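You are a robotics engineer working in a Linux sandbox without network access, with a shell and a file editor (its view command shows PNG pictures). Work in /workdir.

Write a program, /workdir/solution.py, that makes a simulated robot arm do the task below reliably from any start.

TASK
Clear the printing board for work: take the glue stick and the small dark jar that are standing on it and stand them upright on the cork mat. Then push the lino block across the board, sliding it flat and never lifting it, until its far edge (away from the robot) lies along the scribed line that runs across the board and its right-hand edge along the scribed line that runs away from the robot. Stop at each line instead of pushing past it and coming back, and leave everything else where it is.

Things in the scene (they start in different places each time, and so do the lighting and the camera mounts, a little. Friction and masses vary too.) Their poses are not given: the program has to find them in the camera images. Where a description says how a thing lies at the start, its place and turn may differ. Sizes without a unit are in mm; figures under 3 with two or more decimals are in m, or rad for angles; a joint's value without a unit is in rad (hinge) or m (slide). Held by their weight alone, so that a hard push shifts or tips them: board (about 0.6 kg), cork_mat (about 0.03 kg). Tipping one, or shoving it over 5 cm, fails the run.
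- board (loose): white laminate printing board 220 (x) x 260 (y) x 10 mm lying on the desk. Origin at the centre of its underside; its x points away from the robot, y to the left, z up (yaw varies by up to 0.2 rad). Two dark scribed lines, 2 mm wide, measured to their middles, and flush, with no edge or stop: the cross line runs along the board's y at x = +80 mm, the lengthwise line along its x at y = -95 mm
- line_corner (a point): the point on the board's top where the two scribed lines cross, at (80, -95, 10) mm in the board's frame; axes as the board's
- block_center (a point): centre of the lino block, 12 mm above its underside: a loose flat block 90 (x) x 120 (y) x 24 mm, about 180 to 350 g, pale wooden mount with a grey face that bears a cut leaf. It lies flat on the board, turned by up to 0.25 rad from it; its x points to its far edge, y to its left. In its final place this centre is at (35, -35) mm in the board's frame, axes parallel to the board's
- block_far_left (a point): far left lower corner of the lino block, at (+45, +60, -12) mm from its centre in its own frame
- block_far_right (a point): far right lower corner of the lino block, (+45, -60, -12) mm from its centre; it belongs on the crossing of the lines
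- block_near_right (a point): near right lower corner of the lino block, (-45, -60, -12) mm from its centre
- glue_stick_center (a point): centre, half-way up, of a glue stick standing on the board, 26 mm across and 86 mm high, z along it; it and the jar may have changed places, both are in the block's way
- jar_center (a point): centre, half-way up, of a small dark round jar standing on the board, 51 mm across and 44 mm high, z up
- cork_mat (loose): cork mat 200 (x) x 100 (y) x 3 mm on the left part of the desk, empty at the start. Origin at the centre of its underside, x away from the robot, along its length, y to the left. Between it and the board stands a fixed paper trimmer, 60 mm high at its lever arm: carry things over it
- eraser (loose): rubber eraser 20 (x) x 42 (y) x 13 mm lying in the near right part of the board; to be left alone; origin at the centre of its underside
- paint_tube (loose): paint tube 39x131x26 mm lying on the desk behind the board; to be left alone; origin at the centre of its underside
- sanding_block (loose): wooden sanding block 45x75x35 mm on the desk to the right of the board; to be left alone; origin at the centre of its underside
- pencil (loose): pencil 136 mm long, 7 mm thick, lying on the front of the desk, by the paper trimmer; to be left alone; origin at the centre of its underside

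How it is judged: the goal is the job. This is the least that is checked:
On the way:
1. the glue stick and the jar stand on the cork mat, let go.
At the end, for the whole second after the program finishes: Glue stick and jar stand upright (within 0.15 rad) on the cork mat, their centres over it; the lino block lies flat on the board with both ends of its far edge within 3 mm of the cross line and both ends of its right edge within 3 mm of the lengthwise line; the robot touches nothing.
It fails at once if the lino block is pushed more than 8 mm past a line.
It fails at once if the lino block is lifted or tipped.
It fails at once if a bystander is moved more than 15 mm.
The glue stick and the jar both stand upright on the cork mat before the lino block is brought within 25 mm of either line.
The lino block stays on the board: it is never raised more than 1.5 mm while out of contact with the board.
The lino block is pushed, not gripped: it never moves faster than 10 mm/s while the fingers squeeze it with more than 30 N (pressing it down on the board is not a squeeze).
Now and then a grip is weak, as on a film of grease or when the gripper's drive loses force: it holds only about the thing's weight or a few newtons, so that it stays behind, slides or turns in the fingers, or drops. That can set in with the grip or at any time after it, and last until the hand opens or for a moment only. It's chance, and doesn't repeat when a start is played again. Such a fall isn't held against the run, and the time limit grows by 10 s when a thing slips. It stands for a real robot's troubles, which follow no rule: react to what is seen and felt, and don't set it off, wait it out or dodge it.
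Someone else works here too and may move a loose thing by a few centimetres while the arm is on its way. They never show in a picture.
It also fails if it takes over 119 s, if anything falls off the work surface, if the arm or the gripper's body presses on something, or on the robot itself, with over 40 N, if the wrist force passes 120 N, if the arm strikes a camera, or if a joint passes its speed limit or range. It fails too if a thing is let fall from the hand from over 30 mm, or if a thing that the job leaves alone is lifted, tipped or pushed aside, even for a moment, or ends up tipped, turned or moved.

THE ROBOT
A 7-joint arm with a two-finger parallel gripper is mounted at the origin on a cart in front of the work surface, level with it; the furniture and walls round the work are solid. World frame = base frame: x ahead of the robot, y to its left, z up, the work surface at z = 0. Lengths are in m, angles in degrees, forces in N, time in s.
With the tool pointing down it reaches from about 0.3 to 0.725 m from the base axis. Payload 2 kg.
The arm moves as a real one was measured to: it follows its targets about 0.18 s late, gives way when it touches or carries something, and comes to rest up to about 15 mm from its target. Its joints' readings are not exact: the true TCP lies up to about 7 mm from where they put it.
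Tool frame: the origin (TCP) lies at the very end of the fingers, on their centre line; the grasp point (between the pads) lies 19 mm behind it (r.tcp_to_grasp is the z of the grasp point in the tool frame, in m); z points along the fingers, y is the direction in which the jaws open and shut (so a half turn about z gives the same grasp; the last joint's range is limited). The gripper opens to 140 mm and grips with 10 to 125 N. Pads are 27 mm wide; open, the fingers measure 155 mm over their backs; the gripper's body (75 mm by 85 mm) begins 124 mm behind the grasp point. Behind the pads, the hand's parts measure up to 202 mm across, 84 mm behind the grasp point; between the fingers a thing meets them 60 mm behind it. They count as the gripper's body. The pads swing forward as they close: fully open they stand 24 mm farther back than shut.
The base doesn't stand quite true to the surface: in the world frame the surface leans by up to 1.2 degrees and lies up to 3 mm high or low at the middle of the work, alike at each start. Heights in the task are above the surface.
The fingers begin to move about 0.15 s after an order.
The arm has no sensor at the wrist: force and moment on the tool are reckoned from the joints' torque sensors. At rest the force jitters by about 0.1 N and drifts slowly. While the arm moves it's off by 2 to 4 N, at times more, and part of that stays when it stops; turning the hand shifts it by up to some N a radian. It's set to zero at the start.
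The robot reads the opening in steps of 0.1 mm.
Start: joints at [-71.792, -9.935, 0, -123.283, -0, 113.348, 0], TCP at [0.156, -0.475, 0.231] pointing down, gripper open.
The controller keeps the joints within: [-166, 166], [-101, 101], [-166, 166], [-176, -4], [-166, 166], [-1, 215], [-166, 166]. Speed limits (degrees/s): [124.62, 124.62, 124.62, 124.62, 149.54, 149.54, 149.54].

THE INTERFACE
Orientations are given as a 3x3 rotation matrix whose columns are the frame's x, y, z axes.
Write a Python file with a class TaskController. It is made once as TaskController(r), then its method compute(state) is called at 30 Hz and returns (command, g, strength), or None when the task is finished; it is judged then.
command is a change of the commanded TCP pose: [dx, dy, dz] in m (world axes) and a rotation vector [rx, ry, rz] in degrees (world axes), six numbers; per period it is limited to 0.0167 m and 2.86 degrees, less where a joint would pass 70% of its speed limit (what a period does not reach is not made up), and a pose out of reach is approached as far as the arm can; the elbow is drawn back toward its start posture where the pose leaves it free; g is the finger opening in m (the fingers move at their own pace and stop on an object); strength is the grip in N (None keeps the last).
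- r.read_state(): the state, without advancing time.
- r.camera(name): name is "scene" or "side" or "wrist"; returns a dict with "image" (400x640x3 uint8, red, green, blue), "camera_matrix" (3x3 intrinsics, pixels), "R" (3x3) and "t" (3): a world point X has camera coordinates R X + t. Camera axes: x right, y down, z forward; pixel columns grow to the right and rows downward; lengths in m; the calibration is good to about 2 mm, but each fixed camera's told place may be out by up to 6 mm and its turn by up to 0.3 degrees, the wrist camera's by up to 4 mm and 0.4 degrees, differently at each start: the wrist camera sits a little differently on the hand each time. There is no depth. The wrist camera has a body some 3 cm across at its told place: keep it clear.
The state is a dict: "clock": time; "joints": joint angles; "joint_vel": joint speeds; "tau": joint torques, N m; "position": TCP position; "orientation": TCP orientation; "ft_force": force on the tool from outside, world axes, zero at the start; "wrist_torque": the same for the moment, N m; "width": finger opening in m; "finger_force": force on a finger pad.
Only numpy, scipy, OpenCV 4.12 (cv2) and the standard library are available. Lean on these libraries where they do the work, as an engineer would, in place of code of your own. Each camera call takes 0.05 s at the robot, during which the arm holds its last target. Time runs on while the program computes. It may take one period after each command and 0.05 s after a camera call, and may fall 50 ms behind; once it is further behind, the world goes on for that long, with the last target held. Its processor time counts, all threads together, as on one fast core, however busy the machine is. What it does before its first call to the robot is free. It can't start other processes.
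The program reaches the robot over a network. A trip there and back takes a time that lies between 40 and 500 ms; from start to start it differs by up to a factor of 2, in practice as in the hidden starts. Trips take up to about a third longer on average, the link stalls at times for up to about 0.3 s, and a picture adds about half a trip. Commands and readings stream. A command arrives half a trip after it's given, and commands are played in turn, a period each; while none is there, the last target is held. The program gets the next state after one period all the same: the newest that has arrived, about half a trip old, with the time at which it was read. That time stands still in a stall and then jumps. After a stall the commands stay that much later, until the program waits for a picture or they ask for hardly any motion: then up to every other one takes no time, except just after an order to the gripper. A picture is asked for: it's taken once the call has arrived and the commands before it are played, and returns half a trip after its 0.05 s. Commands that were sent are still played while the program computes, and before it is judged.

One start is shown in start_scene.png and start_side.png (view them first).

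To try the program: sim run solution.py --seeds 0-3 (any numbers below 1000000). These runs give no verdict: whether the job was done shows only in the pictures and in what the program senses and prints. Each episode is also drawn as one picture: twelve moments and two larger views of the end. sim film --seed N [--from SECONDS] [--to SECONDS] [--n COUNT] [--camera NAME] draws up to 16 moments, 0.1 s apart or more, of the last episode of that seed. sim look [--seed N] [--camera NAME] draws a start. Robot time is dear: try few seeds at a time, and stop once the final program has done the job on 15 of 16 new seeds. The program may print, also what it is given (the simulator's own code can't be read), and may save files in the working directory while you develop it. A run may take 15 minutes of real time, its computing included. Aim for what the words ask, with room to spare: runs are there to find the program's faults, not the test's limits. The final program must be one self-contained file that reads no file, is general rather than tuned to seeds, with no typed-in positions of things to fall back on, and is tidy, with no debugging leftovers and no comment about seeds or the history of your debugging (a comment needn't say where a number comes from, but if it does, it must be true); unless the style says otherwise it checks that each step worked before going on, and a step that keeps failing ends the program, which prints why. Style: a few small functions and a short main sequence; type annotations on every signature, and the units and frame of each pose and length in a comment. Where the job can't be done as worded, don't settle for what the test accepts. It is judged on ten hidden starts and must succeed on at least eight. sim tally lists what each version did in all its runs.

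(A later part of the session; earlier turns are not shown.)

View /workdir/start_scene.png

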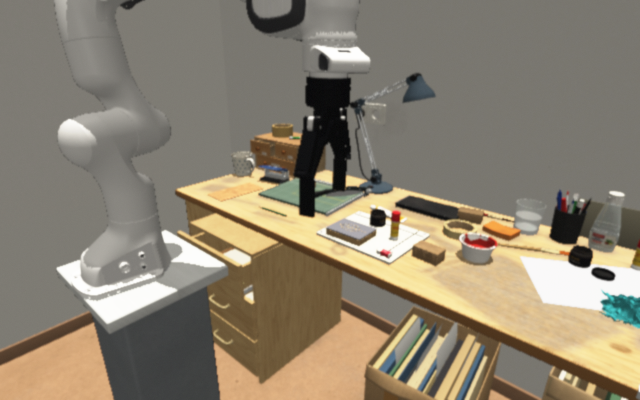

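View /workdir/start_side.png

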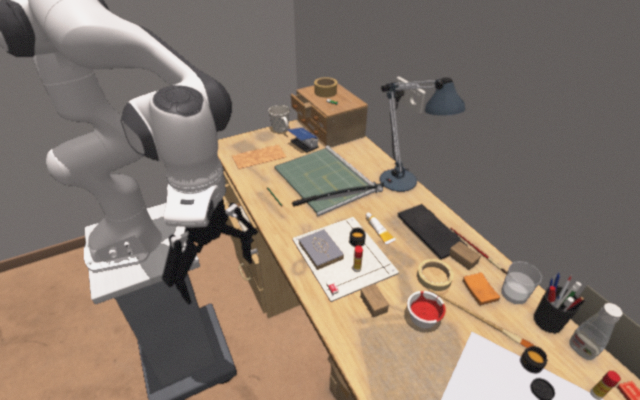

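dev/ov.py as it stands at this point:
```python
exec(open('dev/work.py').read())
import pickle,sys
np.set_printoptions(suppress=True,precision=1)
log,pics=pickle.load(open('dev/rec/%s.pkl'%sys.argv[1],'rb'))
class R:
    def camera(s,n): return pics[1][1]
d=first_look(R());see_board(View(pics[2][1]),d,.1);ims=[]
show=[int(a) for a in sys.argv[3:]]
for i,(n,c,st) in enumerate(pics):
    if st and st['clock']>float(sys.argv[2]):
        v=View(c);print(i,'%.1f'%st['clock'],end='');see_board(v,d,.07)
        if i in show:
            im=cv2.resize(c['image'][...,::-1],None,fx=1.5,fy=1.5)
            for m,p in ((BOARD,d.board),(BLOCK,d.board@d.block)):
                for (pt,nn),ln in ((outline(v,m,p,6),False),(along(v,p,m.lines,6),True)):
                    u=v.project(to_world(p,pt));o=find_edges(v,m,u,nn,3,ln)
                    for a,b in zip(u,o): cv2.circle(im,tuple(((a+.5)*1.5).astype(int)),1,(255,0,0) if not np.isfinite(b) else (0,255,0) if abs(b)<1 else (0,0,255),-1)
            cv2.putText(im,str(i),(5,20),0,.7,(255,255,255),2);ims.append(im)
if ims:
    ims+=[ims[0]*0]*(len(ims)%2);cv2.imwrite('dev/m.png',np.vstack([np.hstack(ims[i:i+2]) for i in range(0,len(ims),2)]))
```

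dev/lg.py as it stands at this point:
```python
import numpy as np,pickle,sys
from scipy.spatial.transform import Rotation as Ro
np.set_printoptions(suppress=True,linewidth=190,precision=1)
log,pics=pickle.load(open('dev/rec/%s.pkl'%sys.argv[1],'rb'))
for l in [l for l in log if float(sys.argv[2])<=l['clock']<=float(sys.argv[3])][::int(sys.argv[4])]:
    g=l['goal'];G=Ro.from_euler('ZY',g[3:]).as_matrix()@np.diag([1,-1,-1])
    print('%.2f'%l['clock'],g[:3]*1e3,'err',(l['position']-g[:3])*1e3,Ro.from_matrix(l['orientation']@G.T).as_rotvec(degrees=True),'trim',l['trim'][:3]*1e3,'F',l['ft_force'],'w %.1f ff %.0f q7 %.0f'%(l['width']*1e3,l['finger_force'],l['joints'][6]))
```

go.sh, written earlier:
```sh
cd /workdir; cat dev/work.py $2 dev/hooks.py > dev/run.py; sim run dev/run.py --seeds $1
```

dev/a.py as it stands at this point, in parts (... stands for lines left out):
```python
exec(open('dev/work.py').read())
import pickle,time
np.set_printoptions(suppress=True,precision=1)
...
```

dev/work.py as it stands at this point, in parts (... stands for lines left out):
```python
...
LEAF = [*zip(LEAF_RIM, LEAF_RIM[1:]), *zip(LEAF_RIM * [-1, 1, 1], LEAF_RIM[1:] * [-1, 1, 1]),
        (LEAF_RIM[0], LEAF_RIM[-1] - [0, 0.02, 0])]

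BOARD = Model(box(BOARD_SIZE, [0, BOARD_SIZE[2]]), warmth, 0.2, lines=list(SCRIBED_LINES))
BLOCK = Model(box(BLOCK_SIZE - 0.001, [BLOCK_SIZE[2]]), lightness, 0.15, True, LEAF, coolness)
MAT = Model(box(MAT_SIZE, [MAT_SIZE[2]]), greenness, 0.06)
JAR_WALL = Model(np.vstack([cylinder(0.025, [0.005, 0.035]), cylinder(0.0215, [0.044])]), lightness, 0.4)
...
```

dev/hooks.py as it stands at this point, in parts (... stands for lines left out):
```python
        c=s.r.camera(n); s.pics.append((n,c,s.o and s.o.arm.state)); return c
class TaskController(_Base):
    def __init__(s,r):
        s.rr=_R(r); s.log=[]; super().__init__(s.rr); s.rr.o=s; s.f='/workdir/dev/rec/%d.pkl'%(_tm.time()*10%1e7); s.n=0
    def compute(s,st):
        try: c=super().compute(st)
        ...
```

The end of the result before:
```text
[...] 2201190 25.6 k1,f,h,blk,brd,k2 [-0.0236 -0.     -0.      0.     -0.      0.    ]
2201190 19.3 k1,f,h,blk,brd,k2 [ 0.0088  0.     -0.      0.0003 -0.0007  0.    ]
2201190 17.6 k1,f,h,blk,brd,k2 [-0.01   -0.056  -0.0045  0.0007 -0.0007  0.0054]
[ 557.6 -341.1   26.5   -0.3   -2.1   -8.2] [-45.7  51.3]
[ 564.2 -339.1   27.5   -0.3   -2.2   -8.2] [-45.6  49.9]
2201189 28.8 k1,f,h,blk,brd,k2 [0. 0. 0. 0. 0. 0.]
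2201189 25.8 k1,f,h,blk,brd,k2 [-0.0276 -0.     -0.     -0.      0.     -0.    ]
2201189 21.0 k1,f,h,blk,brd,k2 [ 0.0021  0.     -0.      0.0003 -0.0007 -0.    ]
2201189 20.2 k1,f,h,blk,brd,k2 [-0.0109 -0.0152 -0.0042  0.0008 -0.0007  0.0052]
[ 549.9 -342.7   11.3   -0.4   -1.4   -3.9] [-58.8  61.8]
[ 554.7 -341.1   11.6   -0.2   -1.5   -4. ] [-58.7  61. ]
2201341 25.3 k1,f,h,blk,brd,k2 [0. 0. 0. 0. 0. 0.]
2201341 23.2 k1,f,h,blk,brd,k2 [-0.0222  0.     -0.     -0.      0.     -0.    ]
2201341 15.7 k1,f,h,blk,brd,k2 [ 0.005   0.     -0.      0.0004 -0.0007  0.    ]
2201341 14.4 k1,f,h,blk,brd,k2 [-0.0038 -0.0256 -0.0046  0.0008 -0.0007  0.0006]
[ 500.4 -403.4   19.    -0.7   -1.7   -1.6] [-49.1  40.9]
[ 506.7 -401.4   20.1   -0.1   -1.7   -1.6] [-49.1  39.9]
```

```bash
cd /workdir; python3 - <<'E'
s=open('dev/work.py').read()
s=s.replace("BOARD = Model(box(BOARD_SIZE, [0","# The outlines of the board and of the block's face show a little inside their nominal sizes.\nBOARD = Model(box(BOARD_SIZE - 0.0012, [0").replace("box(BLOCK_SIZE - 0.001,","box(BLOCK_SIZE - 0.0007,")
open('dev/work.py','w').write(s)
E
sed -i 's/for mask in .*/for mask in ([0]*6,[0,0,0,1,1,0],[0,0,1,1,1,0]):/; $d' dev/ba.py;  OMP_NUM_THREADS=1 python3 dev/ba.py; OMP_NUM_THREADS=1 python3 dev/ov.py 2207013 42;  OMP_NUM_THREADS=1 python3 dev/osim.py "[dict(LEAN_BEYOND=.055)]" 32; bash dev/go.sh 0-1
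```

```text
2207013 122.0 k1,f,h,blk,brd,k2 [0. 0. 0. 0. 0. 0.]
2207013 120.0 k1,f,h,blk,brd,k2 [ 0.      0.      0.     -0.0001 -0.0001 -0.    ]
2207013 115.3 k1,f,h,blk,brd,k2 [ 0.      0.     -0.0013  0.0001 -0.0002 -0.    ]
[ 533.9 -369.5    7.7   -0.8   -1.7   -9.8] [-51.2  60.3]
[ 531.4 -364.3    7.7    0.2   -1.3   -9.9] [-51.3  60.4]
[ 530.4 -366.1    6.9    0.3   -1.2   -9.9] [-51.7  60.8]
[ 531.9 -365.3    7.6    0.2   -1.4   -9.8] [-30.   66.8]
[ 530.7 -366.9    6.7    0.2   -1.3   -9.9] [-30.3  67.1]
[ 530.9 -366.     7.1    0.2   -1.3   -9.9] [-30.  67.]
[ 529.9 -369.     6.4    0.    -1.3   -9.9] [31.8 45.7]
[ 534.6 -367.3    6.9   -0.2   -1.9   -9.8] [34.8 44.3]
[ 531.2 -368.     6.2   -0.5   -1.8   -9.8] [ 30.1 -29.3]
   board [ 534.  -369.6    7.2   -0.6   -1.6   -9.8] 0.91 block [-51.4  60.3 -14.3] 0.99
13 44.6   board [ 531.5 -364.6    7.4    0.5   -1.4   -9.9] 0.98 block [-51.5  60.7 -14.2] 0.9
14 47.9   board [ 530.5 -366.5    6.9    0.6   -1.2  -10. ] 0.79 block [-51.9  61.  -14.2] 0.83
15 49.9   board [ 530.8 -367.3    6.9    0.6   -1.1  -10. ] 0.94 block [-43.7  62.3  -8.2] 0.78
16 51.6   board [ 530.8 -367.7    6.8    0.6   -1.1  -10. ] 0.94 block [-30.7  67.3  -1.3] 0.78
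17 53.5   board [ 531.2 -367.     7.     0.5   -1.2  -10. ] 0.96 block [-30.4  67.1  -1.3] 0.84
18 55.8   board [ 532.  -365.5    7.3    0.3   -1.4   -9.8] 0.99 block [-30.   67.   -1.4] 0.9
19 59.1   board [ 530.9 -367.4    6.6    0.6   -1.2  -10. ] 0.94 block [-30.6  67.4  -1.3] 0.76
20 61.0   board [ 531.1 -366.3    7.     0.6   -1.2  -10. ] 0.99 block [-30.3  67.2  -1.3] 0.83
21 63.4   board [ 532.  -365.3    7.4    0.3   -1.4   -9.8] 0.99 block [-29.9  67.   -1.3] 0.92
22 66.7   board [ 530.9 -367.4    6.6    0.6   -1.2  -10. ] 0.96 block [-30.6  67.4  -1.3] 0.79
23 68.5   board [ 531.1 -366.3    7.     0.6   -1.2  -10. ] 0.98 block [-30.3  67.2  -1.3] 0.84
24 70.8   board [ 532.1 -365.2    7.4    0.3   -1.4   -9.8] 0.99 block [-29.9  66.9  -1.3] 0.93
25 74.1   board [ 530.9 -367.4    6.7    0.6   -1.2  -10. ] 0.95 block [-30.6  67.3  -1.3] 0.77
26 76.0   board [ 531.2 -366.4    7.1    0.6   -1.2  -10. ] 0.99 block [-30.3  67.2  -1.3] 0.82
27 78.3   board [ 532.  -365.3    7.5    0.4   -1.4   -9.8] 0.99 block [-29.9  67.   -1.3] 0.93
28 81.5   board [ 530.9 -367.5    6.6    0.6   -1.2  -10. ] 0.96 block [-30.6  67.3  -1.3] 0.76
29 84.4   board [ 530.  -368.6    6.2    0.3   -1.4   -9.8] 0.9 block [ 3.2 57.   0.5] 0.81
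30 86.2   board [ 529.7 -369.1    6.1    0.3   -1.4   -9.8] 0.91 block [26.1 48.4  0.5] 0.8
31 87.6   board [ 529.7 -369.2    6.1    0.3   -1.4   -9.8] 0.89 block [32.3 45.8  0.4] 0.87
32 88.9   board [ 529.7 -369.3    6.     0.2   -1.4   -9.8] 0.89 block [34.6 44.8  0.1] 0.8
33 90.8   board [ 530.2 -368.6    6.5    0.2   -1.4   -9.9] 0.91 block [34.5 44.6  0.2] 0.85
34 96.5   board [ 534.6 -367.4    6.2   -0.1   -1.8   -9.8] 1.0 block [34.7 44.4  0.1] 0.99
35 100.0   board [ 533.  -368.6    5.3   -0.5   -2.1  -10. ] 0.64 block [34.6 44.4  0.1] 0.96
36 102.9   board [ 531.9 -368.3    5.6   -0.3   -1.8   -9.8] 0.72 block [32.3 -3.8  0.4] 0.92
37 104.7   board [ 531.4 -368.     5.7   -0.3   -1.8   -9.8] 0.81 block [ 28.  -21.6  -0. ] 0.88
38 106.1   board [ 531.3 -368.1    5.7   -0.4   -1.7   -9.8] 0.77 block [ 30.1 -29.1  -0.4] 0.97
39 107.4   board [ 531.1 -368.2    5.7   -0.4   -1.8   -9.8] 0.79 block [ 32.  -33.3  -1.8] 0.88
40 108.7   board [ 530.9 -368.2    5.7   -0.4   -1.7   -9.8] 0.77 block [ 32.3 -36.9  -1.2] 0.88
41 110.7   board [ 531.9 -368.2    5.9   -0.4   -1.8   -9.8] 0.88 block [ 32.2 -37.   -1.2] 0.9
{'LEAN_BEYOND': 0.055} max err [0.3 0.6 0.8] t [40. 50.] extra 9 over [1.1 3.  3.6]
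seed 0: ran (79.19 s, 0.68 s of it while the program computed)
  peaks (forces smoothed over 0.04 s; joint_speed as a share of its limit): {'wrist_N': 4.92, 'joint_speed': 0.5}
  printed:
       board [ 534.  -369.5    7.1   -0.6   -1.6   -9.8] 0.91 block [-51.4  60.3 -14.3] 1.0
       standing glue stick [ 528.  -447.6   17.1] 1.0
       standing jar [ 594.6 -378.4   17.1] 1.0
       standing glue stick [ 524.3 -447.3   17.1] 1.0
       standing glue stick [ 523.4 -446.4   17.1] 0.97
       miss [-2.2  0.1 37.1]
       grip 0.024505 38.91819311364088 9.2
       shift [[0.9, 2.1]]
       mat [504.5 322.4   0.3   0.    0.    6.5] 0.91
       shift [[0.7, 2.4]]
       touched True [ 2.6 -4.7  1. ] 18.6417
       mat [503.7 325.2   2.9   0.    0.    6.5] 0.86
       standing glue stick [454.2 318.2   3.3] 1.0
       whole 0.6875
       standing jar [ 593.5 -378.9   17.1] 1.0
       standing jar [ 592.8 -378.2   17.1] 1.0
       miss [ 2.4 -4.  14.8]
       grip 0.04698 40.36329884809675 28.775
       shift [[1.2, -1.4]]
       mat [504.6 322.   -0.2   0.    0.    6.5] 0.82
       shift [[1.0, -1.3]]
       touched True [ 1.9 -6.1  1.4] 37.9833
       mat [505.1 321.6   0.9   0.    0.    6.5] 1.0
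       standing glue stick [454.9 315.    3.3] 1.0
       whole 0.8846153846153846
       standing jar [550.5 331.6   2.8] 1.0
       whole 1.0
    errors [ -73.  -102.6] [-108.3  -86.1] 39.9833
       board [ 531.6 -364.5    7.3    0.4   -1.3   -9.9] 0.98 block [-51.6  60.5 -14.2] 0.93
       board [ 530.9 -366.6    7.1    0.8   -1.2  -10. ] 0.8 block [-52.1  61.1 -14.1] 0.87
      push t=47.4 left 87.1 side 96.1 skew -14.09 dist 36.8 fingers [-168.9  109.7    3.7] q7 155 [ 0.9 -4.7  0.2]
       board [ 530.8 -367.7    6.8    0.6   -1.1  -10. ] 0.94 block [-32.   63.6   0.1] 0.8
      push t=50.0 left 67.0 side 98.6 skew 0.15 dist 12.0 fingers [-124.    96.7    8. ] q7 156 [ 0.9 -6.1 -0.1]
       board [ 529.6 -368.9    6.2    0.3   -1.4   -9.8] 0.91 block [18.2 37.9 -0.1] 0.82
      push t=52.8 left 16.8 side 72.9 skew -0.08 dist 11.7 fingers [-73.5  71.3   9.1] q7 156 [ 1.1 -6.1 -1.4]
       board [ 529.5 -369.2    6.1    0.2   -1.4   -9.8] 0.88 block [31.7 33.2 -0. ] 0.84
      push t=54.6 left 3.3 side 68.2 skew -0.01 dist 11.7 fingers [-60.   66.6   9.1] q7 156 [ 0.1 -3.8  1.6]
       board [ 529.5 -369.3    6.1    0.2   -1.4   -9.8] 0.88 block [34.9 32.3 -0.1] 0.83
      push t=56.1 left 0.1 side 67.3 skew -0.08 dist 11.7 fingers [-56.8  65.8   9. ] q7 156 [-0.5 -5.2  0.3]
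       board [ 530.1 -368.5    6.6    0.1   -1.4   -9.9] 0.91 block [35.  32.1  0. ] 0.89
    errors [-0.1  0. ] [-67.1 -67.2] 58.2667
       board [ 535.2 -367.1    6.3    0.    -1.7   -9.8] 1.0 block [35. 32.  0.] 0.99
       board [ 533.6 -367.7    5.5   -0.2   -1.7   -9.8] 0.69 block [35.1 32.  -0. ] 0.95
      push t=67.3 left 67.0 side 0.1 skew -0.03 dist 29.8 fingers [-156.9    2.6    6.2] q7 -102 [-4.3 -6.8  0.9]
       board [ 531.3 -367.8    5.7   -0.3   -1.7   -9.8] 0.76 block [ 35.3 -25.3   0.5] 0.89
      push t=70.7 left 9.7 side 0.3 skew 0.51 dist 11.3 fingers [-81.    0.4   8.2] q7 -109 [-3.4 -5.5  0.4]
       board [ 531.1 -367.8    5.7   -0.4   -1.7   -9.8] 0.76 block [ 35.3 -32.4   0.1] 0.9
      push t=72.3 left 2.6 side 0.3 skew 0.06 dist 11.3 fingers [-73.9   0.9   8.2] q7 -109 [-3.  -6.4 -0.4]
       board [ 531.1 -367.8    5.7   -0.4   -1.7   -9.8] 0.75 block [ 35.3 -34.1  -0. ] 0.89
      push t=73.7 left 0.9 side 0.3 skew -0.00 dist 11.2 fingers [-72.1   1.    8.2] q7 -110 [-3.8 -6.9 -0.5]
       board [ 531.  -367.8    5.7   -0.4   -1.7   -9.8] 0.76 block [ 35.3 -34.8   0. ] 0.9
      push t=75.1 left 0.2 side 0.3 skew 0.03 dist 11.3 fingers [-71.5   0.9   8.2] q7 -110 [-4.2 -6.4 -1. ]
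       board [ 532.6 -368.     6.1   -0.3   -1.7   -9.8] 0.88 block [ 35.1 -34.7   0. ] 0.91
    errors [0.1 0.2] [-0.3 -0.3] 77.225
    Done. Past the lines, in mm: far edge [0.1 0.2], right edge [-0.3 -0.3].
    rec /workdir/dev/rec/2224414.pkl 77.225
seed 1: ran (73.56 s, 0.63 s of it while the program computed)
  peaks (forces smoothed over 0.04 s; joint_speed as a share of its limit): {'wrist_N': 6.15, 'joint_speed': 0.5}
  printed:
       board [ 537.2 -338.4    5.9   -0.9   -1.3   11.6] 0.92 block [-51.5  38.5   1.1] 0.99
       standing glue stick [ 579.2 -296.4   15.9] 1.0
       standing jar [ 533.6 -422.1   15.9] 1.0
       standing glue stick [ 579.5 -296.2   15.9] 1.0
       standing glue stick [ 578.9 -296.2   15.9] 1.0
       miss [-3.1  5.3 36.5]
       grip 0.024505 39.197441601099854 9.3667
       shift [[-5.3, 3.0]]
       mat [492.4 284.5   0.8   0.    0.   -0.9] 0.93
       shift [[-5.4, 3.1]]
       touched True [ 2.4 -3.7 -0.6] 18.5333
       mat [491.4 287.7   3.3   0.    0.   -0.7] 0.84
       standing glue stick [443.2 286.4   3.8] 1.0
       whole 0.65625
       standing jar [ 527.2 -422.5   15.9] 1.0
       standing jar [ 526.9 -421.9   15.9] 1.0
       miss [-0.3 -4.2 15.5]
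       grip 0.04669 40.8580898688524 28.425
       shift [[-4.4, 1.8]]
       mat [492.6 284.2   0.7   0.    0.   -0.9] 0.81
       shift [[-8.7, -49.2], [-4.3, 1.9]]
       touched True [0.2 0.3 0.8] 37.7417
       mat [493.  284.1   1.3   0.    0.   -0.9] 0.98
       standing glue stick [444.  283.2   3.8] 1.0
       whole 1.0
       standing jar [542.9 283.1   3.7] 1.0
       whole 1.0
    errors [-87.7 -85.4] [-72.6 -74.3] 39.8083
       board [ 532.8 -328.9    6.2   -0.8   -1.2   11.5] 0.98 block [-51.5  38.6   1.1] 1.0
       board [ 532.4 -330.     5.6   -0.3   -1.1   11.5] 0.98 block [-51.6  39.3   1. ] 0.9
      push t=47.0 left 86.6 side 74.3 skew 1.03 dist 27.4 fingers [-159.    71.7    4.2] q7 129 [-2.5  2.   0.2]
       board [ 532.6 -331.7    5.3   -0.6   -1.    11.5] 0.91 block [10.9 14.6 -0.2] 0.9
      push t=50.4 left 24.1 side 49.6 skew -0.19 dist 12.1 fingers [-81.2  49.9   7.7] q7 133 [-5.1  1.5  2. ]
       board [ 532.6 -332.2    5.3   -0.7   -1.    11.5] 0.9 block [30.1  7.3 -0. ] 0.88
      push t=52.4 left 4.9 side 42.3 skew -0.02 dist 12.0 fingers [-61.9  42.5   7.6] q7 134 [-3.8  1.4 -0. ]
       board [ 532.6 -332.2    5.3   -0.7   -1.    11.5] 0.89 block [34.7  5.5 -0.1] 0.89
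      push t=53.9 left 0.3 side 40.5 skew -0.10 dist 12.0 fingers [-57.3  40.9   7.6] q7 134 [-5.6  1.1  0.2]
       board [ 532.8 -331.7    5.7   -0.8   -1.1   11.5] 0.93 block [34.8  5.3 -0.1] 1.0
    errors [-0.2 -0.3] [-40.4 -40.3] 56.1167
       board [ 541.2 -332.     5.4   -0.6   -1.3   11.5] 0.98 block [35.   5.3 -0.1] 0.86
       board [ 539.7 -332.9    4.9   -0.7   -1.4   11.5] 0.73 block [35.1  5.5 -0. ] 0.9
      push t=65.2 left 40.5 side 0.1 skew -0.01 dist 25.4 fingers [-126.     1.7    4.9] q7 -123 [-1.   6.4  0.3]
       board [ 538.4 -333.3    5.    -0.7   -1.4   11.5] 0.75 block [ 36.4 -28.6   0.7] 0.88
      push t=67.8 left 6.4 side 1.4 skew 0.74 dist 11.9 fingers [-78.2  -2.1   8.3] q7 -127 [-3.1  5.5 -0.4]
       board [ 538.2 -333.4    5.    -0.7   -1.3   11.6] 0.76 block [ 34.4 -35.    0.1] 0.9
      push t=69.4 left -0.0 side -0.6 skew 0.07 dist 11.9 fingers [-71.9  -3.3   8.3] q7 -127 [-3.1  3.8  2.1]
       board [ 539.4 -333.2    5.4   -0.7   -1.4   11.6] 0.88 block [ 34.3 -35.1   0. ] 0.93
    errors [-0.8 -0.7] [0.1 0.1] 71.575
    Done. Past the lines, in mm: far edge [-0.8 -0.7], right edge [0.1 0.1].
    rec /workdir/dev/rec/2224414.pkl 71.575
seed 0 drawn, picture: /workdir/pics/film_18_0.png
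seed 1 drawn, picture: /workdir/pics/film_18_1.png
2 run
```

View /workdir/pics/film_18_1.png

```bash
cd /workdir; python3 dev/lg.py 2224414 4 19 4 | cut -c1-140;python3 dev/lg.py 2224414 44 48 4 | cut -c1-140; sed -i "s/%(_tm.time()\*10%1e7)/%(_tm.time()*1e4%1e9)/" dev/hooks.py
```

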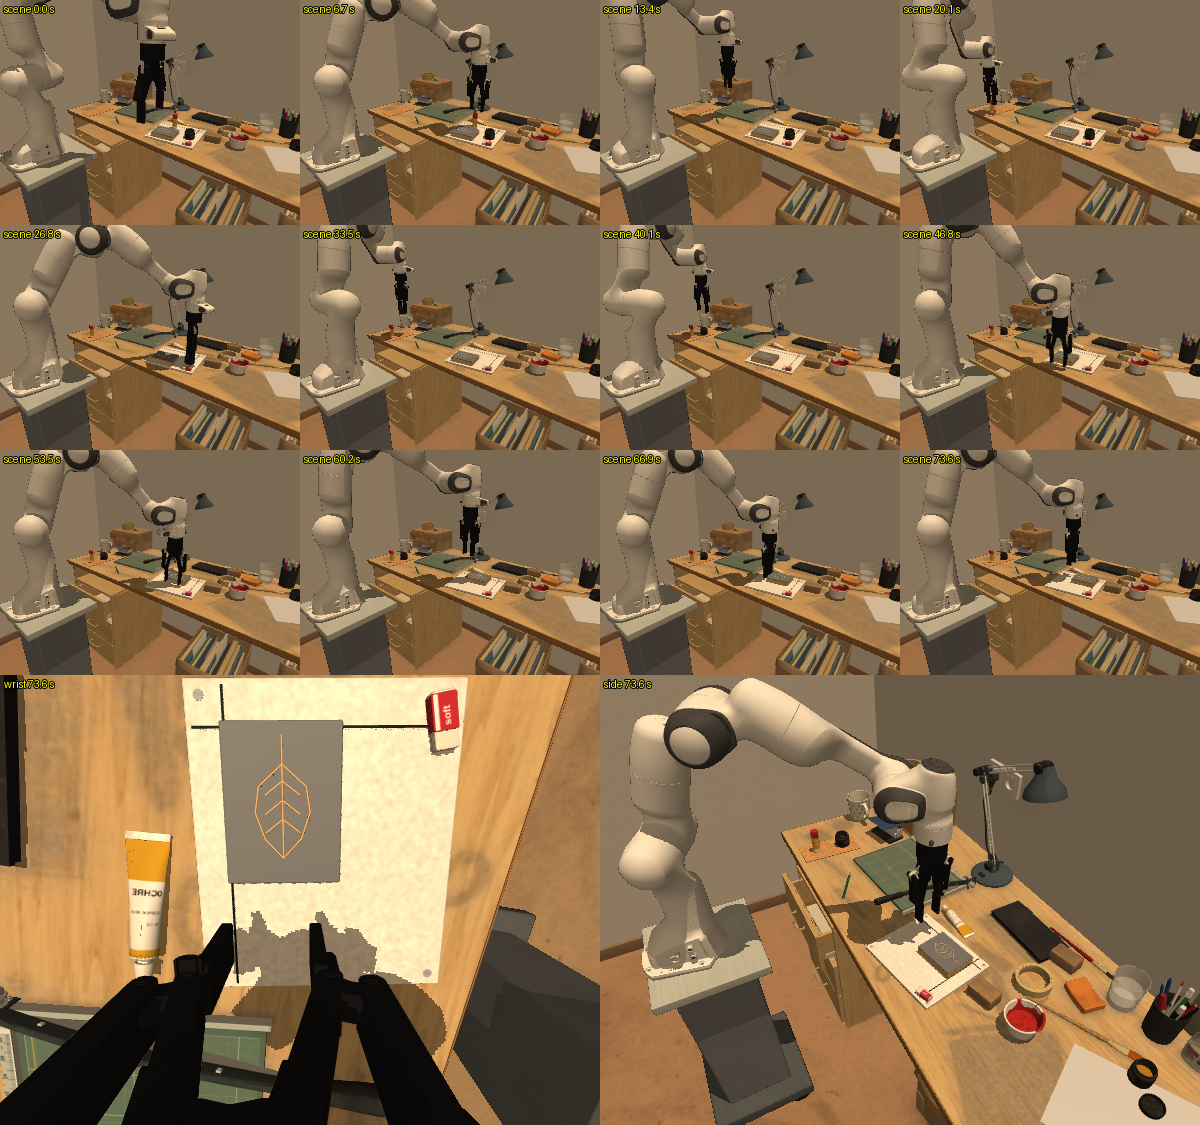

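```text
4.00 [ 534.1 -430.   168.1] err [21.9 63.  49.5] [-0.5  0.3 -0.2] trim [-0.6 -0.4  0.4] F [-5.7  0.7  0.2] w 94.7 ff 0 q7 -30
4.13 [ 529.2 -444.1  157.6] err [22.2 65.4 53.8] [-0.8  0.4 -0.2] trim [-0.5 -0.3  0. ] F [-3.4 -0.9  0.6] w 61.9 ff 0 q7 -31
4.27 [ 528.1 -447.5  155.1] err [15.4 47.2 41.1] [-1.1  0.6 -0.1] trim [-0.4  0.1 -0.2] F [-3.6 -0.9 -0.9] w 60.0 ff 0 q7 -33
4.40 [ 528.  -447.6  154.8] err [ 3.6 20.6 19.1] [-1.2  0.9 -0.2] trim [-0.1  0.3 -0.5] F [-5.3 -2.1 -1.8] w 60.0 ff 0 q7 -35
4.53 [ 528.  -447.6  149.6] err [-7.3  0.8  4.5] [-1.1  1.2 -0.2] trim [ 0.4  0.4 -0.6] F [-5.5 -3.3 -0.7] w 60.0 ff 0 q7 -37
4.65 [ 528.  -447.6  138.5] err [-8.9 -1.8  7. ] [-0.2  0.8 -0.3] trim [ 0.8  0.5 -0.6] F [-6.5 -2.6 -2. ] w 60.0 ff 0 q7 -38
4.80 [ 528.  -447.6  133.3] err [-5.8  1.2 11.9] [ 0.5  0.2 -0.2] trim [ 1.3  0.5 -0.7] F [-5.8 -1.4 -1.2] w 60.0 ff 0 q7 -39
4.92 [ 528.  -447.6  133.1] err [-3.9  1.9 12.1] [ 0.7 -0.1 -0.1] trim [ 1.7  0.3 -0.8] F [-5.5 -1.1 -1.3] w 60.0 ff 0 q7 -39
5.07 [ 528.  -447.6  133.1] err [-1.6  0.5  8.1] [ 0.6 -0.3 -0.2] trim [ 2.   0.2 -0.8] F [-4.9 -1.8 -0.3] w 60.0 ff 0 q7 -39
5.19 [ 528.  -447.6  133.1] err [-0.4 -1.3  1.3] [ 0.3 -0.2 -0.1] trim [ 2.   0.3 -0.8] F [-6.7 -3.4  0.9] w 60.0 ff 0 q7 -39
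5.73 [ 528.  -447.6  132.9] err [ 3.6  0.3 -3. ] [-0.2  0.1  0.3] trim [ 1.9  0.4 -0.6] F [-4.6 -2.6 -0.6] w 60.0 ff 0 q7 -39
5.87 [ 526.7 -447.5  129.6] err [ 4.6 -0.1  0.3] [-0.2  0.1  0.3] trim [ 1.6  0.4 -0.4] F [-4.7 -1.7 -1.1] w 60.0 ff 0 q7 -39
6.00 [ 524.7 -447.3  124.2] err [ 6.5 -0.4  5.7] [-0.2  0.1  0.3] trim [ 1.2  0.4 -0.4] F [-4.4 -1.9 -1.1] w 60.0 ff 0 q7 -39
6.13 [ 524.3 -447.3  123.1] err [ 6.7 -0.8  7.1] [-0.2  0.1  0.3] trim [ 0.8  0.4 -0.2] F [-4.5 -1.7 -1.8] w 60.0 ff 0 q7 -39
6.26 [ 524.3 -447.3  121.7] err [ 5.1 -2.4  8. ] [-0.3  0.2  0.2] trim [ 0.6  0.6 -0.1] F [-3.8 -2.1 -1.6] w 60.0 ff 0 q7 -39
6.39 [ 524.3 -447.3  115.1] err [ 3.7 -2.1 10.9] [-0.1  0.1  0.2] trim [ 0.4  0.8 -0.1] F [-3.4 -2.  -0.6] w 60.0 ff 0 q7 -39
6.53 [ 524.3 -447.3  106. ] err [ 3.  -0.4 15.9] [ 0.3 -0.2  0.1] trim [ 0.1  0.9 -0. ] F [-4.7 -2.  -0.4] w 60.0 ff 0 q7 -39
6.66 [ 524.3 -447.3   96.9] err [ 2.8  0.  23.4] [ 0.4 -0.3  0. ] trim [-0.2  0.9 -0. ] F [-4.8 -0.7  0.2] w 60.0 ff 0 q7 -40
6.80 [ 524.3 -447.3   87.8] err [ 1.9 -0.7 29.1] [ 0.4 -0.3 -0.1] trim [-0.4  0.9 -0. ] F [-6.3 -0.2 -0.3] w 60.0 ff 0 q7 -40
6.92 [ 524.3 -447.3   78.7] err [-0.  -2.4 31.3] [ 0.2 -0.2 -0.2] trim [-0.5  1.1 -0. ] F [-5.3 -0.1  0.4] w 60.0 ff 0 q7 -40
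7.07 [ 524.3 -447.3   69.6] err [-1.  -3.  29.9] [ 0.1 -0.1 -0.3] trim [-0.4  1.3 -0.1] F [-6.  -1.2 -0.9] w 60.0 ff 0 q7 -40
7.20 [ 524.3 -447.3   61. ] err [-1.2 -2.7 28.2] [ 0.1 -0.  -0.3] trim [-0.3  1.6 -0.1] F [-4.1  0.6 -0.7] w 60.0 ff 0 q7 -40
7.33 [ 524.3 -447.3   57.2] err [-0.8 -2.1 23.1] [ 0.1 -0.  -0.2] trim [-0.2  1.8 -0.1] F [-4.5 -2.8 -1.4] w 60.0 ff 0 q7 -40
7.47 [ 524.3 -447.3   57.1] err [ 0.2 -0.6 13.7] [ 0.  0. -0.] trim [-0.2  1.9 -0. ] F [-3.2 -2.8 -1.7] w 60.0 ff 0 q7 -40
7.59 [ 524.3 -447.3   57.1] err [1.4 1.1 5.6] [0.  0.  0.1] trim [-0.2  1.9  0. ] F [-3.6 -0.3 -1.3] w 60.0 ff 0 q7 -40
7.73 [ 524.3 -447.3   57.1] err [ 2.2  2.4 -1.2] [0.  0.1 0.3] trim [-0.4  1.7  0. ] F [-3.5  0.2 -2.2] w 60.0 ff 0 q7 -40
8.28 [ 524.1 -447.3   57.1] err [-0.3 -1.4 -2.4] [-0.2  0.1 -0. ] trim [-0.6  1.6  0.3] F [-4.4 -0.9 -0.1] w 60.0 ff 0 q7 -40
8.40 [ 522.7 -447.4   57.1] err [ 1.  -1.7 -2.1] [-0.3  0.1 -0. ] trim [-0.6  1.7  0.5] F [-4.9 -1.3  0.2] w 60.0 ff 0 q7 -40
8.54 [ 522.  -447.5   57.1] err [ 1.7 -1.7 -2. ] [-0.3  0.1 -0. ] trim [-0.6  1.9  0.7] F [-4.6 -1.1  0.3] w 60.0 ff 0 q7 -40
8.68 [ 522.  -447.5   57.1] err [ 1.6 -1.7 -1.5] [-0.3  0.1 -0. ] trim [-0.6  2.1  0.8] F [-4.8 -1.5  0. ] w 60.0 ff 0 q7 -40
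8.81 [ 522.  -447.5   57.1] err [ 1.7 -0.6 -0.9] [-0.1 -0.   0. ] trim [-0.6  2.2  0.9] F [-4.5 -1.4 -0.3] w 60.0 ff 0 q7 -40
8.94 [ 522.  -447.5   57.1] err [ 1.2  0.1 -0.4] [ 0.1 -0.2  0. ] trim [-0.6  2.2  1. ] F [-5.1 -1.4 -0.3] w 60.0 ff 0 q7 -40
9.07 [ 522.  -447.5   57.1] err [ 0.8  0.4 -0.2] [ 0.2 -0.2  0. ] trim [-0.6  2.2  1. ] F [-5.7 -2.5 -0.4] w 33.5 ff 0 q7 -40
9.20 [ 522.  -447.5   57.1] err [1.  0.4 0.4] [ 0.2 -0.3  0. ] trim [-0.6  2.1  1. ] F [-5.4 -2.1 -0.1] w 24.5 ff 39 q7 -40
9.33 [ 522.  -447.5   59.4] err [ 0.8  0.6 -2. ] [ 0.2 -0.2  0. ] trim [-0.6  2.1  0.9] F [-5.2 -1.8  0. ] w 24.5 ff 39 q7 -40
9.45 [ 522.  -447.5   67.1] err [ 0.6  0.4 -9.7] [ 0.2 -0.2  0. ] trim [-0.6  2.1  0.9] F [-5.2 -1.8 -0.2] w 24.5 ff 39 q7 -40
9.60 [ 522.  -447.5   74.7] err [ -0.   -0.2 -17.3] [ 0.1 -0.1  0. ] trim [-0.6  2.   0.9] F [-5.  -2.4 -0.5] w 24.5 ff 39 q7 -40
9.74 [ 522.  -447.5   77. ] err [  0.1   0.4 -18.9] [ 0.1 -0.1  0.1] trim [-0.6  2.   0.9] F [-5.  -2.9 -1. ] w 24.5 ff 39 q7 -40
9.88 [ 522.  -447.5   77.1] err [  0.3   1.5 -15.4] [ 0.1 -0.   0.2] trim [-0.7  1.9  0.9] F [-4.6 -2.7 -0.8] w 24.5 ff 39 q7 -40
10.01 [ 522.  -447.5   77.1] err [ 0.7  2.4 -7.9] [0.  0.  0.2] trim [-0.7  1.7  0.9] F [-6.3 -3.2 -1.5] w 24.5 ff 39 q7 -40
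10.57 [ 522.  -447.5   77.3] err [-1.2  0.7  1.6] [-0.2  0.1  0. ] trim [-0.7  1.5  0.8] F [-4.5 -1.  -1.1] w 24.5 ff 39 q7 -40
10.71 [ 522.  -447.5   83.1] err [-1.5  0.5 -4.2] [-0.2  0.1  0. ] trim [-0.6  1.5  0.8] F [-4.1 -0.9 -0.7] w 24.5 ff 39 q7 -40
10.84 [ 522.  -447.5  101. ] err [ -1.5   0.5 -22. ] [-0.2  0.1  0. ] trim [-0.5  1.4  0.8] F [-4.1 -0.8 -0.5] w 24.5 ff 39 q7 -40
10.97 [ 522.  -447.5  124.4] err [ -1.5   0.4 -45.5] [-0.2  0.1  0. ] trim [-0.3  1.4  0.8] F [-4.2 -0.6 -0.7] w 24.5 ff 39 q7 -40
11.11 [ 522.  -447.5  148.1] err [ -1.5   0.7 -66.9] [-0.1  0.1 -0. ] trim [-0.2  1.4  0.8] F [-5.5 -1.9 -2.7] w 24.5 ff 39 q7 -40
11.23 [ 522.  -447.5  171.5] err [ -0.8   1.  -80.8] [ 0.1  0.1 -0.1] trim [-0.1  1.3  0.8] F [-5.6 -1.7 -3.8] w 24.5 ff 39 q7 -40
11.38 [ 522.  -447.5  189.3] err [ -0.2   0.7 -76.5] [ 0.1  0.1 -0.2] trim [-0.   1.2  0.9] F [-5.2 -1.6 -1.6] w 24.5 ff 39 q7 -40
11.50 [ 522.  -447.5  195.2] err [  0.    0.7 -57.6] [ 0.1 -0.1 -0.2] trim [-0.   1.1  0.8] F [-5.2 -1.1 -1.7] w 24.5 ff 39 q7 -40
11.62 [ 522.  -447.3  195.4] err [ -0.2   0.9 -34.6] [ 0.  -0.1 -0.2] trim [-0.   1.1  0.9] F [-5.4 -1.1 -0.6] w 24.5 ff 39 q7 -40
11.77 [ 522.1 -442.6  195.4] err [-0.7 -3.  -9.6] [ 0.  -0.2 -0.3] trim [0.  0.9 1. ] F [-5.  -1.5 -1. ] w 24.5 ff 39 q7 -40
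11.91 [ 522.5 -423.4  195.4] err [ -1.1 -22.1   3. ] [-0.  -0.3 -0.4] trim [0.1 0.8 0.9] F [-3.  -1.2 -0.9] w 24.5 ff 39 q7 -40
12.04 [ 523.3 -385.   195.4] err [ -1.9 -60.1   4.2] [ 0.  -0.3 -0.6] trim [0.1 0.9 0.5] F [-3.6 -1.4 -2.2] w 24.5 ff 39 q7 -40
12.17 [ 524.3 -334.5  195.4] err [  -2.4 -108.3    2.5] [ 0.1 -0.1 -0.8] trim [0.2 0.9 0.2] F [-4.2 -2.2 -2.1] w 24.5 ff 39 q7 -40
12.31 [ 525.4 -281.4  195.4] err [   0.1 -150.9   -0.9] [ 0.2 -0.1 -1. ] trim [0.  0.9 0.2] F [-5.6 -2.3 -1.1] w 24.5 ff 39 q7 -40
12.43 [ 526.5 -228.3  195.4] err [   5.2 -178.5   -2.9] [ 0.5 -0.2 -1.1] trim [-0.1  0.9  0.2] F [-3.7 -3.2 -2.5] w 24.5 ff 39 q7 -38
12.55 [ 527.6 -175.2  195.4] err [  11.4 -192.3   -2.4] [ 0.7 -0.3 -1. ] trim [-0.1  0.7  0.2] F [-4.4 -3.  -0.4] w 24.5 ff 39 q7 -35
12.71 [ 528.6 -122.   195.4] err [  17.6 -177.7    0.6] [ 0.9 -0.2 -0.6] trim [-0.1  0.6  0.1] F [-3.4 -1.7 -0.5] w 24.5 ff 39 q7 -31
12.84 [529.7 -68.9 195.4] err [  17.4 -172.4    2.6] [ 0.9 -0.1 -0.4] trim [-0.1  0.5  0.1] F [-5.2 -2.4 -0.8] w 24.5 ff 39 q7 -26
12.97 [530.8 -15.7 195.4] err [  14.2 -169.9    2.8] [ 0.6  0.1 -0.4] trim [-0.1  0.4  0.1] F [-3.2 -2.8 -1.1] w 24.5 ff 39 q7 -22
13.09 [531.9  37.4 195.4] err [  11.  -175.6    2.1] [ 0.5  0.2 -0.4] trim [-0.1  0.3  0.1] F [-5.6 -1.9 -1.9] w 24.5 ff 39 q7 -18
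13.24 [533.   90.5 195.4] err [   7.6 -168.3    1. ] [ 0.4  0.2 -0.4] trim [-0.   0.3  0.1] F [-6.9 -3.3 -2.4] w 24.5 ff 39 q7 -12
13.37 [534.1 143.7 195.4] err [   4.9 -171.5    0.2] [ 0.3  0.2 -0.5] trim [-0.   0.2  0.1] F [-5.  -2.3 -0.8] w 24.5 ff 39 q7 -7
13.50 [535.2 196.8 195.4] err [   2.4 -171.7   -0.3] [ 0.1  0.1 -0.5] trim [-0.   0.2  0. ] F [-4.4 -1.1 -0.1] w 24.5 ff 39 q7 -2
13.63 [536.2 248.6 195.4] err [  -2.2 -171.1   -0.1] [ 0.1 -0.1 -0.7] trim [-0.   0.1  0. ] F [-4.7 -5.1 -2.7] w 24.5 ff 39 q7 3
13.77 [537.1 291.  195.4] err [  -9.8 -161.7   -0.2] [ 0.2 -0.4 -0.8] trim [-0.   0.1  0. ] F [-5.9 -1.8 -3.2] w 24.5 ff 39 q7 8
13.91 [537.6 315.1 195.4] err [ -11.3 -134.2    1.6] [ 0.1 -0.5 -0.5] trim [-0.   0.1  0. ] F [-5.7 -3.2 -0.8] w 24.5 ff 39 q7 14
14.04 [537.7 322.4 195.4] err [-10.2 -93.5   1.9] [-0.1 -0.4 -0.2] trim [-0.   0.1  0. ] F [-5.4 -1.7 -0.5] w 24.5 ff 39 q7 20
14.18 [537.8 323.  195.4] err [ -9.5 -48.7   0.8] [-0.  -0.3  0.1] trim [-0.   0.1  0. ] F [-4.9 -1.2  0.1] w 24.5 ff 39 q7 24
14.30 [537.8 323.  195.4] err [ -9.4 -17.1  -0.9] [ 0.1 -0.1  0.3] trim [0.1 0.  0. ] F [-5.8 -0.8 -1.1] w 24.5 ff 39 q7 28
14.44 [537.8 323.  195.4] err [-8.1  0.1 -2.7] [0.2 0.2 0.3] trim [ 0.6 -0.   0.2] F [-4.7 -1.9 -1.5] w 24.5 ff 39 q7 29
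14.97 [535.9 322.9 195.4] err [ 2.6 -2.3 -2.3] [-0.3 -0.2 -0.5] trim [ 0.6 -0.1  0.5] F [-4.8 -1.9 -1.8] w 24.5 ff 39 q7 29
15.11 [524.  322.  195.4] err [14.4 -1.1 -2.3] [-0.4 -0.2 -0.6] trim [ 0.6 -0.1  0.7] F [-5.1 -2.1 -1.5] w 24.5 ff 39 q7 29
15.23 [502.1 320.3 195.4] err [36.4  0.5 -2.3] [-0.4 -0.1 -0.8] trim [ 0.5 -0.1  0.9] F [-5.2 -2.6 -1.1] w 24.5 ff 39 q7 29
15.38 [478.5 318.5 195.4] err [58.3  3.9 -2.3] [-0.1  0.2 -0.9] trim [ 0.5 -0.1  1.1] F [-5.4 -3.3 -1.9] w 24.5 ff 39 q7 29
15.52 [460.6 317.2 195.4] err [69.3  7.  -2.8] [ 0.1  0.5 -0.8] trim [ 0.6 -0.2  1.3] F [-4.9 -3.4 -1.3] w 24.5 ff 39 q7 29
15.65 [454.7 316.8 195.4] err [59.2  9.4 -3. ] [ 0.2  0.8 -0.5] trim [ 0.5 -0.4  1.5] F [-2.  -1.6 -2.5] w 24.5 ff 39 q7 29
15.78 [454.5 316.7 195.2] err [38.5 10.6 -1.6] [ 0.2  0.9 -0.1] trim [ 0.4 -0.3  1.2] F [-5.2 -0.6 -2.6] w 24.5 ff 39 q7 29
15.91 [454.5 316.7 189.4] err [16.5  9.6  6.3] [0.  0.8 0.3] trim [ 0.3 -0.3  1. ] F [-6.7  0.  -1.3] w 24.5 ff 39 q7 29
16.05 [454.5 316.7 171.9] err [ 2.5  5.7 25.8] [-0.2  0.4  0.5] trim [ 0.5 -0.7  0.8] F [-6.2 -1.6 -0.7] w 24.5 ff 39 q7 29
16.18 [454.5 316.7 148.8] err [-0.5  2.  48.4] [-0.3  0.1  0.3] trim [ 0.5 -1.   0.6] F [-5.7 -1.6 -0.9] w 24.5 ff 39 q7 29
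16.31 [454.5 316.7 125.5] err [ 0.4  0.2 66.5] [-0.3  0.  -0. ] trim [ 0.5 -1.1  0.6] F [-6.4 -2.1  0.4] w 24.5 ff 39 q7 29
16.40 [454.5 316.7 102.3] err [ 0.9 -0.5 82.6] [-0.2 -0.  -0.2] trim [ 0.5 -1.1  0.6] F [-6.1 -2.4 -0.4] w 24.5 ff 39 q7 29
16.58 [454.5 316.7  79.2] err [ 0.9 -0.8 78.8] [-0.  -0.  -0.4] trim [ 0.4 -1.   0.8] F [-5.1 -1.7 -0.6] w 24.5 ff 39 q7 29
16.72 [454.5 316.7  61.7] err [ 0.2 -1.2 72.6] [-0.1  0.2 -0.4] trim [ 0.3 -0.9  0.6] F [-5.8 -1.  -2.8] w 24.5 ff 39 q7 30
16.84 [454.5 316.7  55.9] err [ 0.2 -1.2 58.9] [-0.1  0.2 -0.4] trim [ 0.3 -0.8  0.5] F [-4.2 -1.6  0.6] w 24.5 ff 39 q7 30
16.98 [454.5 316.7  55.7] err [ 0.1 -1.3 37.9] [-0.1  0.1 -0.4] trim [ 0.3 -0.7  0.5] F [-5.7 -2.6 -0.7] w 24.5 ff 39 q7 30
17.10 [454.5 316.7  55.7] err [-0.5 -1.6 17.5] [-0.1  0.1 -0.4] trim [ 0.3 -0.5  0.5] F [-4.4 -1.6 -1.4] w 24.5 ff 39 q7 31
17.25 [454.5 316.7  55.7] err [-1.5 -1.6 -1.1] [-0.1  0.3 -0.3] trim [ 0.4 -0.4  0.5] F [-6.  -2.6 -2.6] w 24.5 ff 39 q7 31
17.38 [454.5 316.7  55.6] err [-1.5 -1.2 -6.6] [-0.1  0.3 -0.3] trim [ 0.5 -0.3  0.9] F [-4.5 -3.5 -2. ] w 24.5 ff 39 q7 31
17.51 [454.5 316.7  54.4] err [-1.  -0.7 -5.4] [-0.1  0.2 -0.3] trim [ 0.7 -0.2  1.4] F [-5.4 -5.2 -1.7] w 24.5 ff 39 q7 31
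17.65 [454.5 316.7  52.5] err [-0.7 -0.3 -3.4] [-0.1  0.1 -0.2] trim [ 0.7 -0.1  1.8] F [-6.2 -4.8 -3.3] w 24.5 ff 39 q7 31
17.78 [454.5 316.7  50.5] err [-0.5 -0.4 -1.4] [-0.1  0.  -0.1] trim [ 0.8 -0.1  2. ] F [-6.5 -3.7 -2.7] w 24.5 ff 39 q7 31
17.92 [454.5 316.7  48.5] err [-0.  -0.6  0.6] [-0.2 -0.1 -0.1] trim [ 0.8 -0.1  2. ] F [-6.2 -3.1 -2.9] w 24.5 ff 39 q7 31
18.05 [454.5 316.7  46.6] err [ 0.6 -0.8  2.5] [-0.2 -0.2 -0.1] trim [0.8 0.  2. ] F [-5.1 -2.9 -1.6] w 24.5 ff 39 q7 31
18.17 [454.5 316.7  44.6] err [ 1.3 -1.3  4.4] [-0.3 -0.3 -0.1] trim [0.7 0.1 2. ] F [-4.8 -2.3 -2.2] w 24.5 ff 39 q7 31
18.31 [454.5 316.7  42.6] err [ 2.  -2.4  5.8] [-0.3 -0.4 -0.2] trim [0.5 0.3 2. ] F [-5.2 -3.4 -2.2] w 24.5 ff 39 q7 31
18.43 [454.5 316.7  40.6] err [ 2.3 -3.5  6.8] [-0.3 -0.4 -0.3] trim [0.3 0.6 2. ] F [-5.4 -3.6 -1.3] w 24.5 ff 39 q7 31
18.57 [454.5 316.7  38.7] err [ 2.6 -4.5  6.9] [-0.4 -0.5 -0.4] trim [0.1 1.  2. ] F [-4.4 -3.1  0.2] w 24.5 ff 39 q7 31
18.72 [454.5 316.7  44.7] err [ 2.9 -4.6 -0. ] [-0.4 -0.5 -0.4] trim [-0.2  1.4  2. ] F [-6.3 -2.9  2.8] w 24.5 ff 39 q7 31
18.85 [454.5 316.7  44.7] err [ 2.8 -4.5 -0.1] [-0.4 -0.6 -0.3] trim [-0.5  1.9  2. ] F [-5.8 -3.9  3.6] w 24.5 ff 39 q7 31
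18.98 [454.5 316.7  44.7] err [ 2.6 -4.  -0. ] [-0.3 -0.5 -0. ] trim [-0.7  2.3  2. ] F [-4.7 -4.3  1.9] w 24.5 ff 39 q7 31
44.49 [ 413.8 -276.   159.3] err [-3.9 -3.6 -1.4] [-0.   0.5 -0.1] trim [0.9 0.5 0.3] F [ 1.2 -6.3 -2.2] w 66.0 ff 0 q7 158
44.62 [ 413.6 -275.7  153.5] err [-3.4 -3.4  4.4] [-0.   0.5 -0.1] trim [1.3 0.8 0.3] F [ 0.7 -6.5 -1.4] w 66.0 ff 0 q7 158
44.76 [ 413.2 -274.6  135.9] err [-3.1 -4.7 22.1] [-0.   0.5 -0.2] trim [1.6 1.1 0.2] F [ 0.4 -6.3 -1.9] w 66.0 ff 0 q7 158
44.89 [ 412.6 -273.3  112.7] err [-2.  -5.2 45.1] [-0.   0.5 -0.1] trim [2.  1.4 0.2] F [ 1.  -6.5 -1.1] w 66.0 ff 0 q7 158
45.02 [ 412.1 -272.    90. ] err [ 0.1 -4.9 65. ] [ 0.1  0.4 -0. ] trim [2.2 1.5 0.3] F [ 1.8 -6.5  0.2] w 66.0 ff 0 q7 158
45.16 [ 411.7 -271.2   75.2] err [ 1.5 -4.5 67.3] [ 0.1  0.2 -0.1] trim [2.2 1.6 0.2] F [ 1.6 -6.8 -0. ] w 66.0 ff 0 q7 158
45.28 [ 411.6 -271.    71.8] err [ 0.8 -4.5 50.6] [ 0.2  0.2 -0.2] trim [2.  1.5 0.2] F [ 0.9 -5.  -0.4] w 66.0 ff 0 q7 157
45.41 [ 411.6 -271.    71.7] err [-1.3 -4.9 27.1] [ 0.3  0.3 -0.3] trim [1.6 1.2 0.2] F [ 0.4 -6.9 -0.3] w 66.0 ff 0 q7 157
45.55 [ 411.6 -271.    71.7] err [-3.4 -4.7  4.6] [ 0.4  0.5 -0.3] trim [1.8 1.4 0.2] F [ 1.5 -6.1 -1.2] w 66.0 ff 0 q7 156
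45.67 [ 411.6 -271.    71.5] err [-4.2 -4.5 -5. ] [ 0.3  0.7 -0.3] trim [2.1 1.9 0.4] F [ 0.8 -5.4 -1.4] w 66.0 ff 0 q7 156
45.80 [ 411.6 -271.    67.7] err [-4.7 -4.5 -2.5] [ 0.3  0.7 -0.3] trim [2.6 2.3 0.8] F [ 1.1 -5.4  0.6] w 66.0 ff 0 q7 156
45.96 [ 411.6 -271.    59.2] err [-3.5 -3.7  6.2] [ 0.3  0.7 -0.2] trim [3.  2.7 0.9] F [ 1.4 -5.  -1.2] w 66.0 ff 0 q7 156
46.09 [ 411.6 -271.    50.1] err [-0.4 -0.8 17. ] [ 0.2  0.5 -0.2] trim [3.1 2.9 0.9] F [ 1.2 -5.4  1. ] w 66.0 ff 0 q7 157
46.23 [ 411.6 -271.    41. ] err [ 1.3  0.8 25.7] [0.1 0.3 0. ] trim [3.  2.8 0.9] F [ 0.9 -6.5  0.1] w 66.0 ff 0 q7 157
46.36 [ 411.6 -271.    31.9] err [ 1.2  1.4 30.9] [0.  0.1 0. ] trim [2.9 2.7 0.9] F [ 0.9 -5.8  0. ] w 66.0 ff 0 q7 157
46.49 [ 411.6 -271.    24.2] err [ 0.8  2.  30.7] [ 0.  0. -0.] trim [2.8 2.6 0.8] F [ 0.6 -5.6 -1.2] w 66.0 ff 0 q7 156
46.62 [ 411.6 -271.    21.8] err [ 0.3  2.2 23.8] [ 0.  0. -0.] trim [2.8 2.3 0.8] F [ 2.6 -6.2  1. ] w 66.0 ff 0 q7 156
46.75 [ 411.6 -271.    21.7] err [-0.5  1.4 13.9] [ 0.1  0.  -0. ] trim [2.8 2.2 0.9] F [ 2.4 -6.1 -0.9] w 66.0 ff 0 q7 156
46.89 [ 411.6 -271.    21.7] err [-1.7 -0.2  4.3] [ 0.   0.1 -0.1] trim [2.9 2.1 0.9] F [ 1.9 -5.6 -0.2] w 66.0 ff 0 q7 155
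47.02 [ 411.6 -271.    21.7] err [-2.9 -2.  -1.7] [ 0.   0.1 -0.1] trim [3.1 2.3 0.9] F [ 2.  -4.6 -1.5] w 66.0 ff 0 q7 155
47.15 [ 411.6 -271.    21.7] err [-4.1 -3.3 -3.4] [ 0.   0.2 -0.2] trim [3.5 2.5 1.2] F [ 1.7 -3.8 -0.5] w 66.0 ff 0 q7 155
47.29 [ 411.6 -271.    21.7] err [-4.  -3.9 -3.3] [ 0.   0.1 -0.2] trim [3.9 2.9 1.5] F [ 0.8 -4.  -0.1] w 66.0 ff 0 q7 155
47.83 [ 411.7 -271.    21.7] err [ 1.4  1.6 -0.8] [-0.  -0.2  0.1] trim [4.1 3.  1.6] F [ 1.  -6.2 -0.8] w 66.0 ff 0 q7 156
47.98 [ 414.1 -272.2   21.8] err [-0.8  2.7 -0.3] [-0.  -0.2  0. ] trim [4.1 3.  1.6] F [ 1.7 -5.7 -0.9] w 66.0 ff 0 q7 156
```

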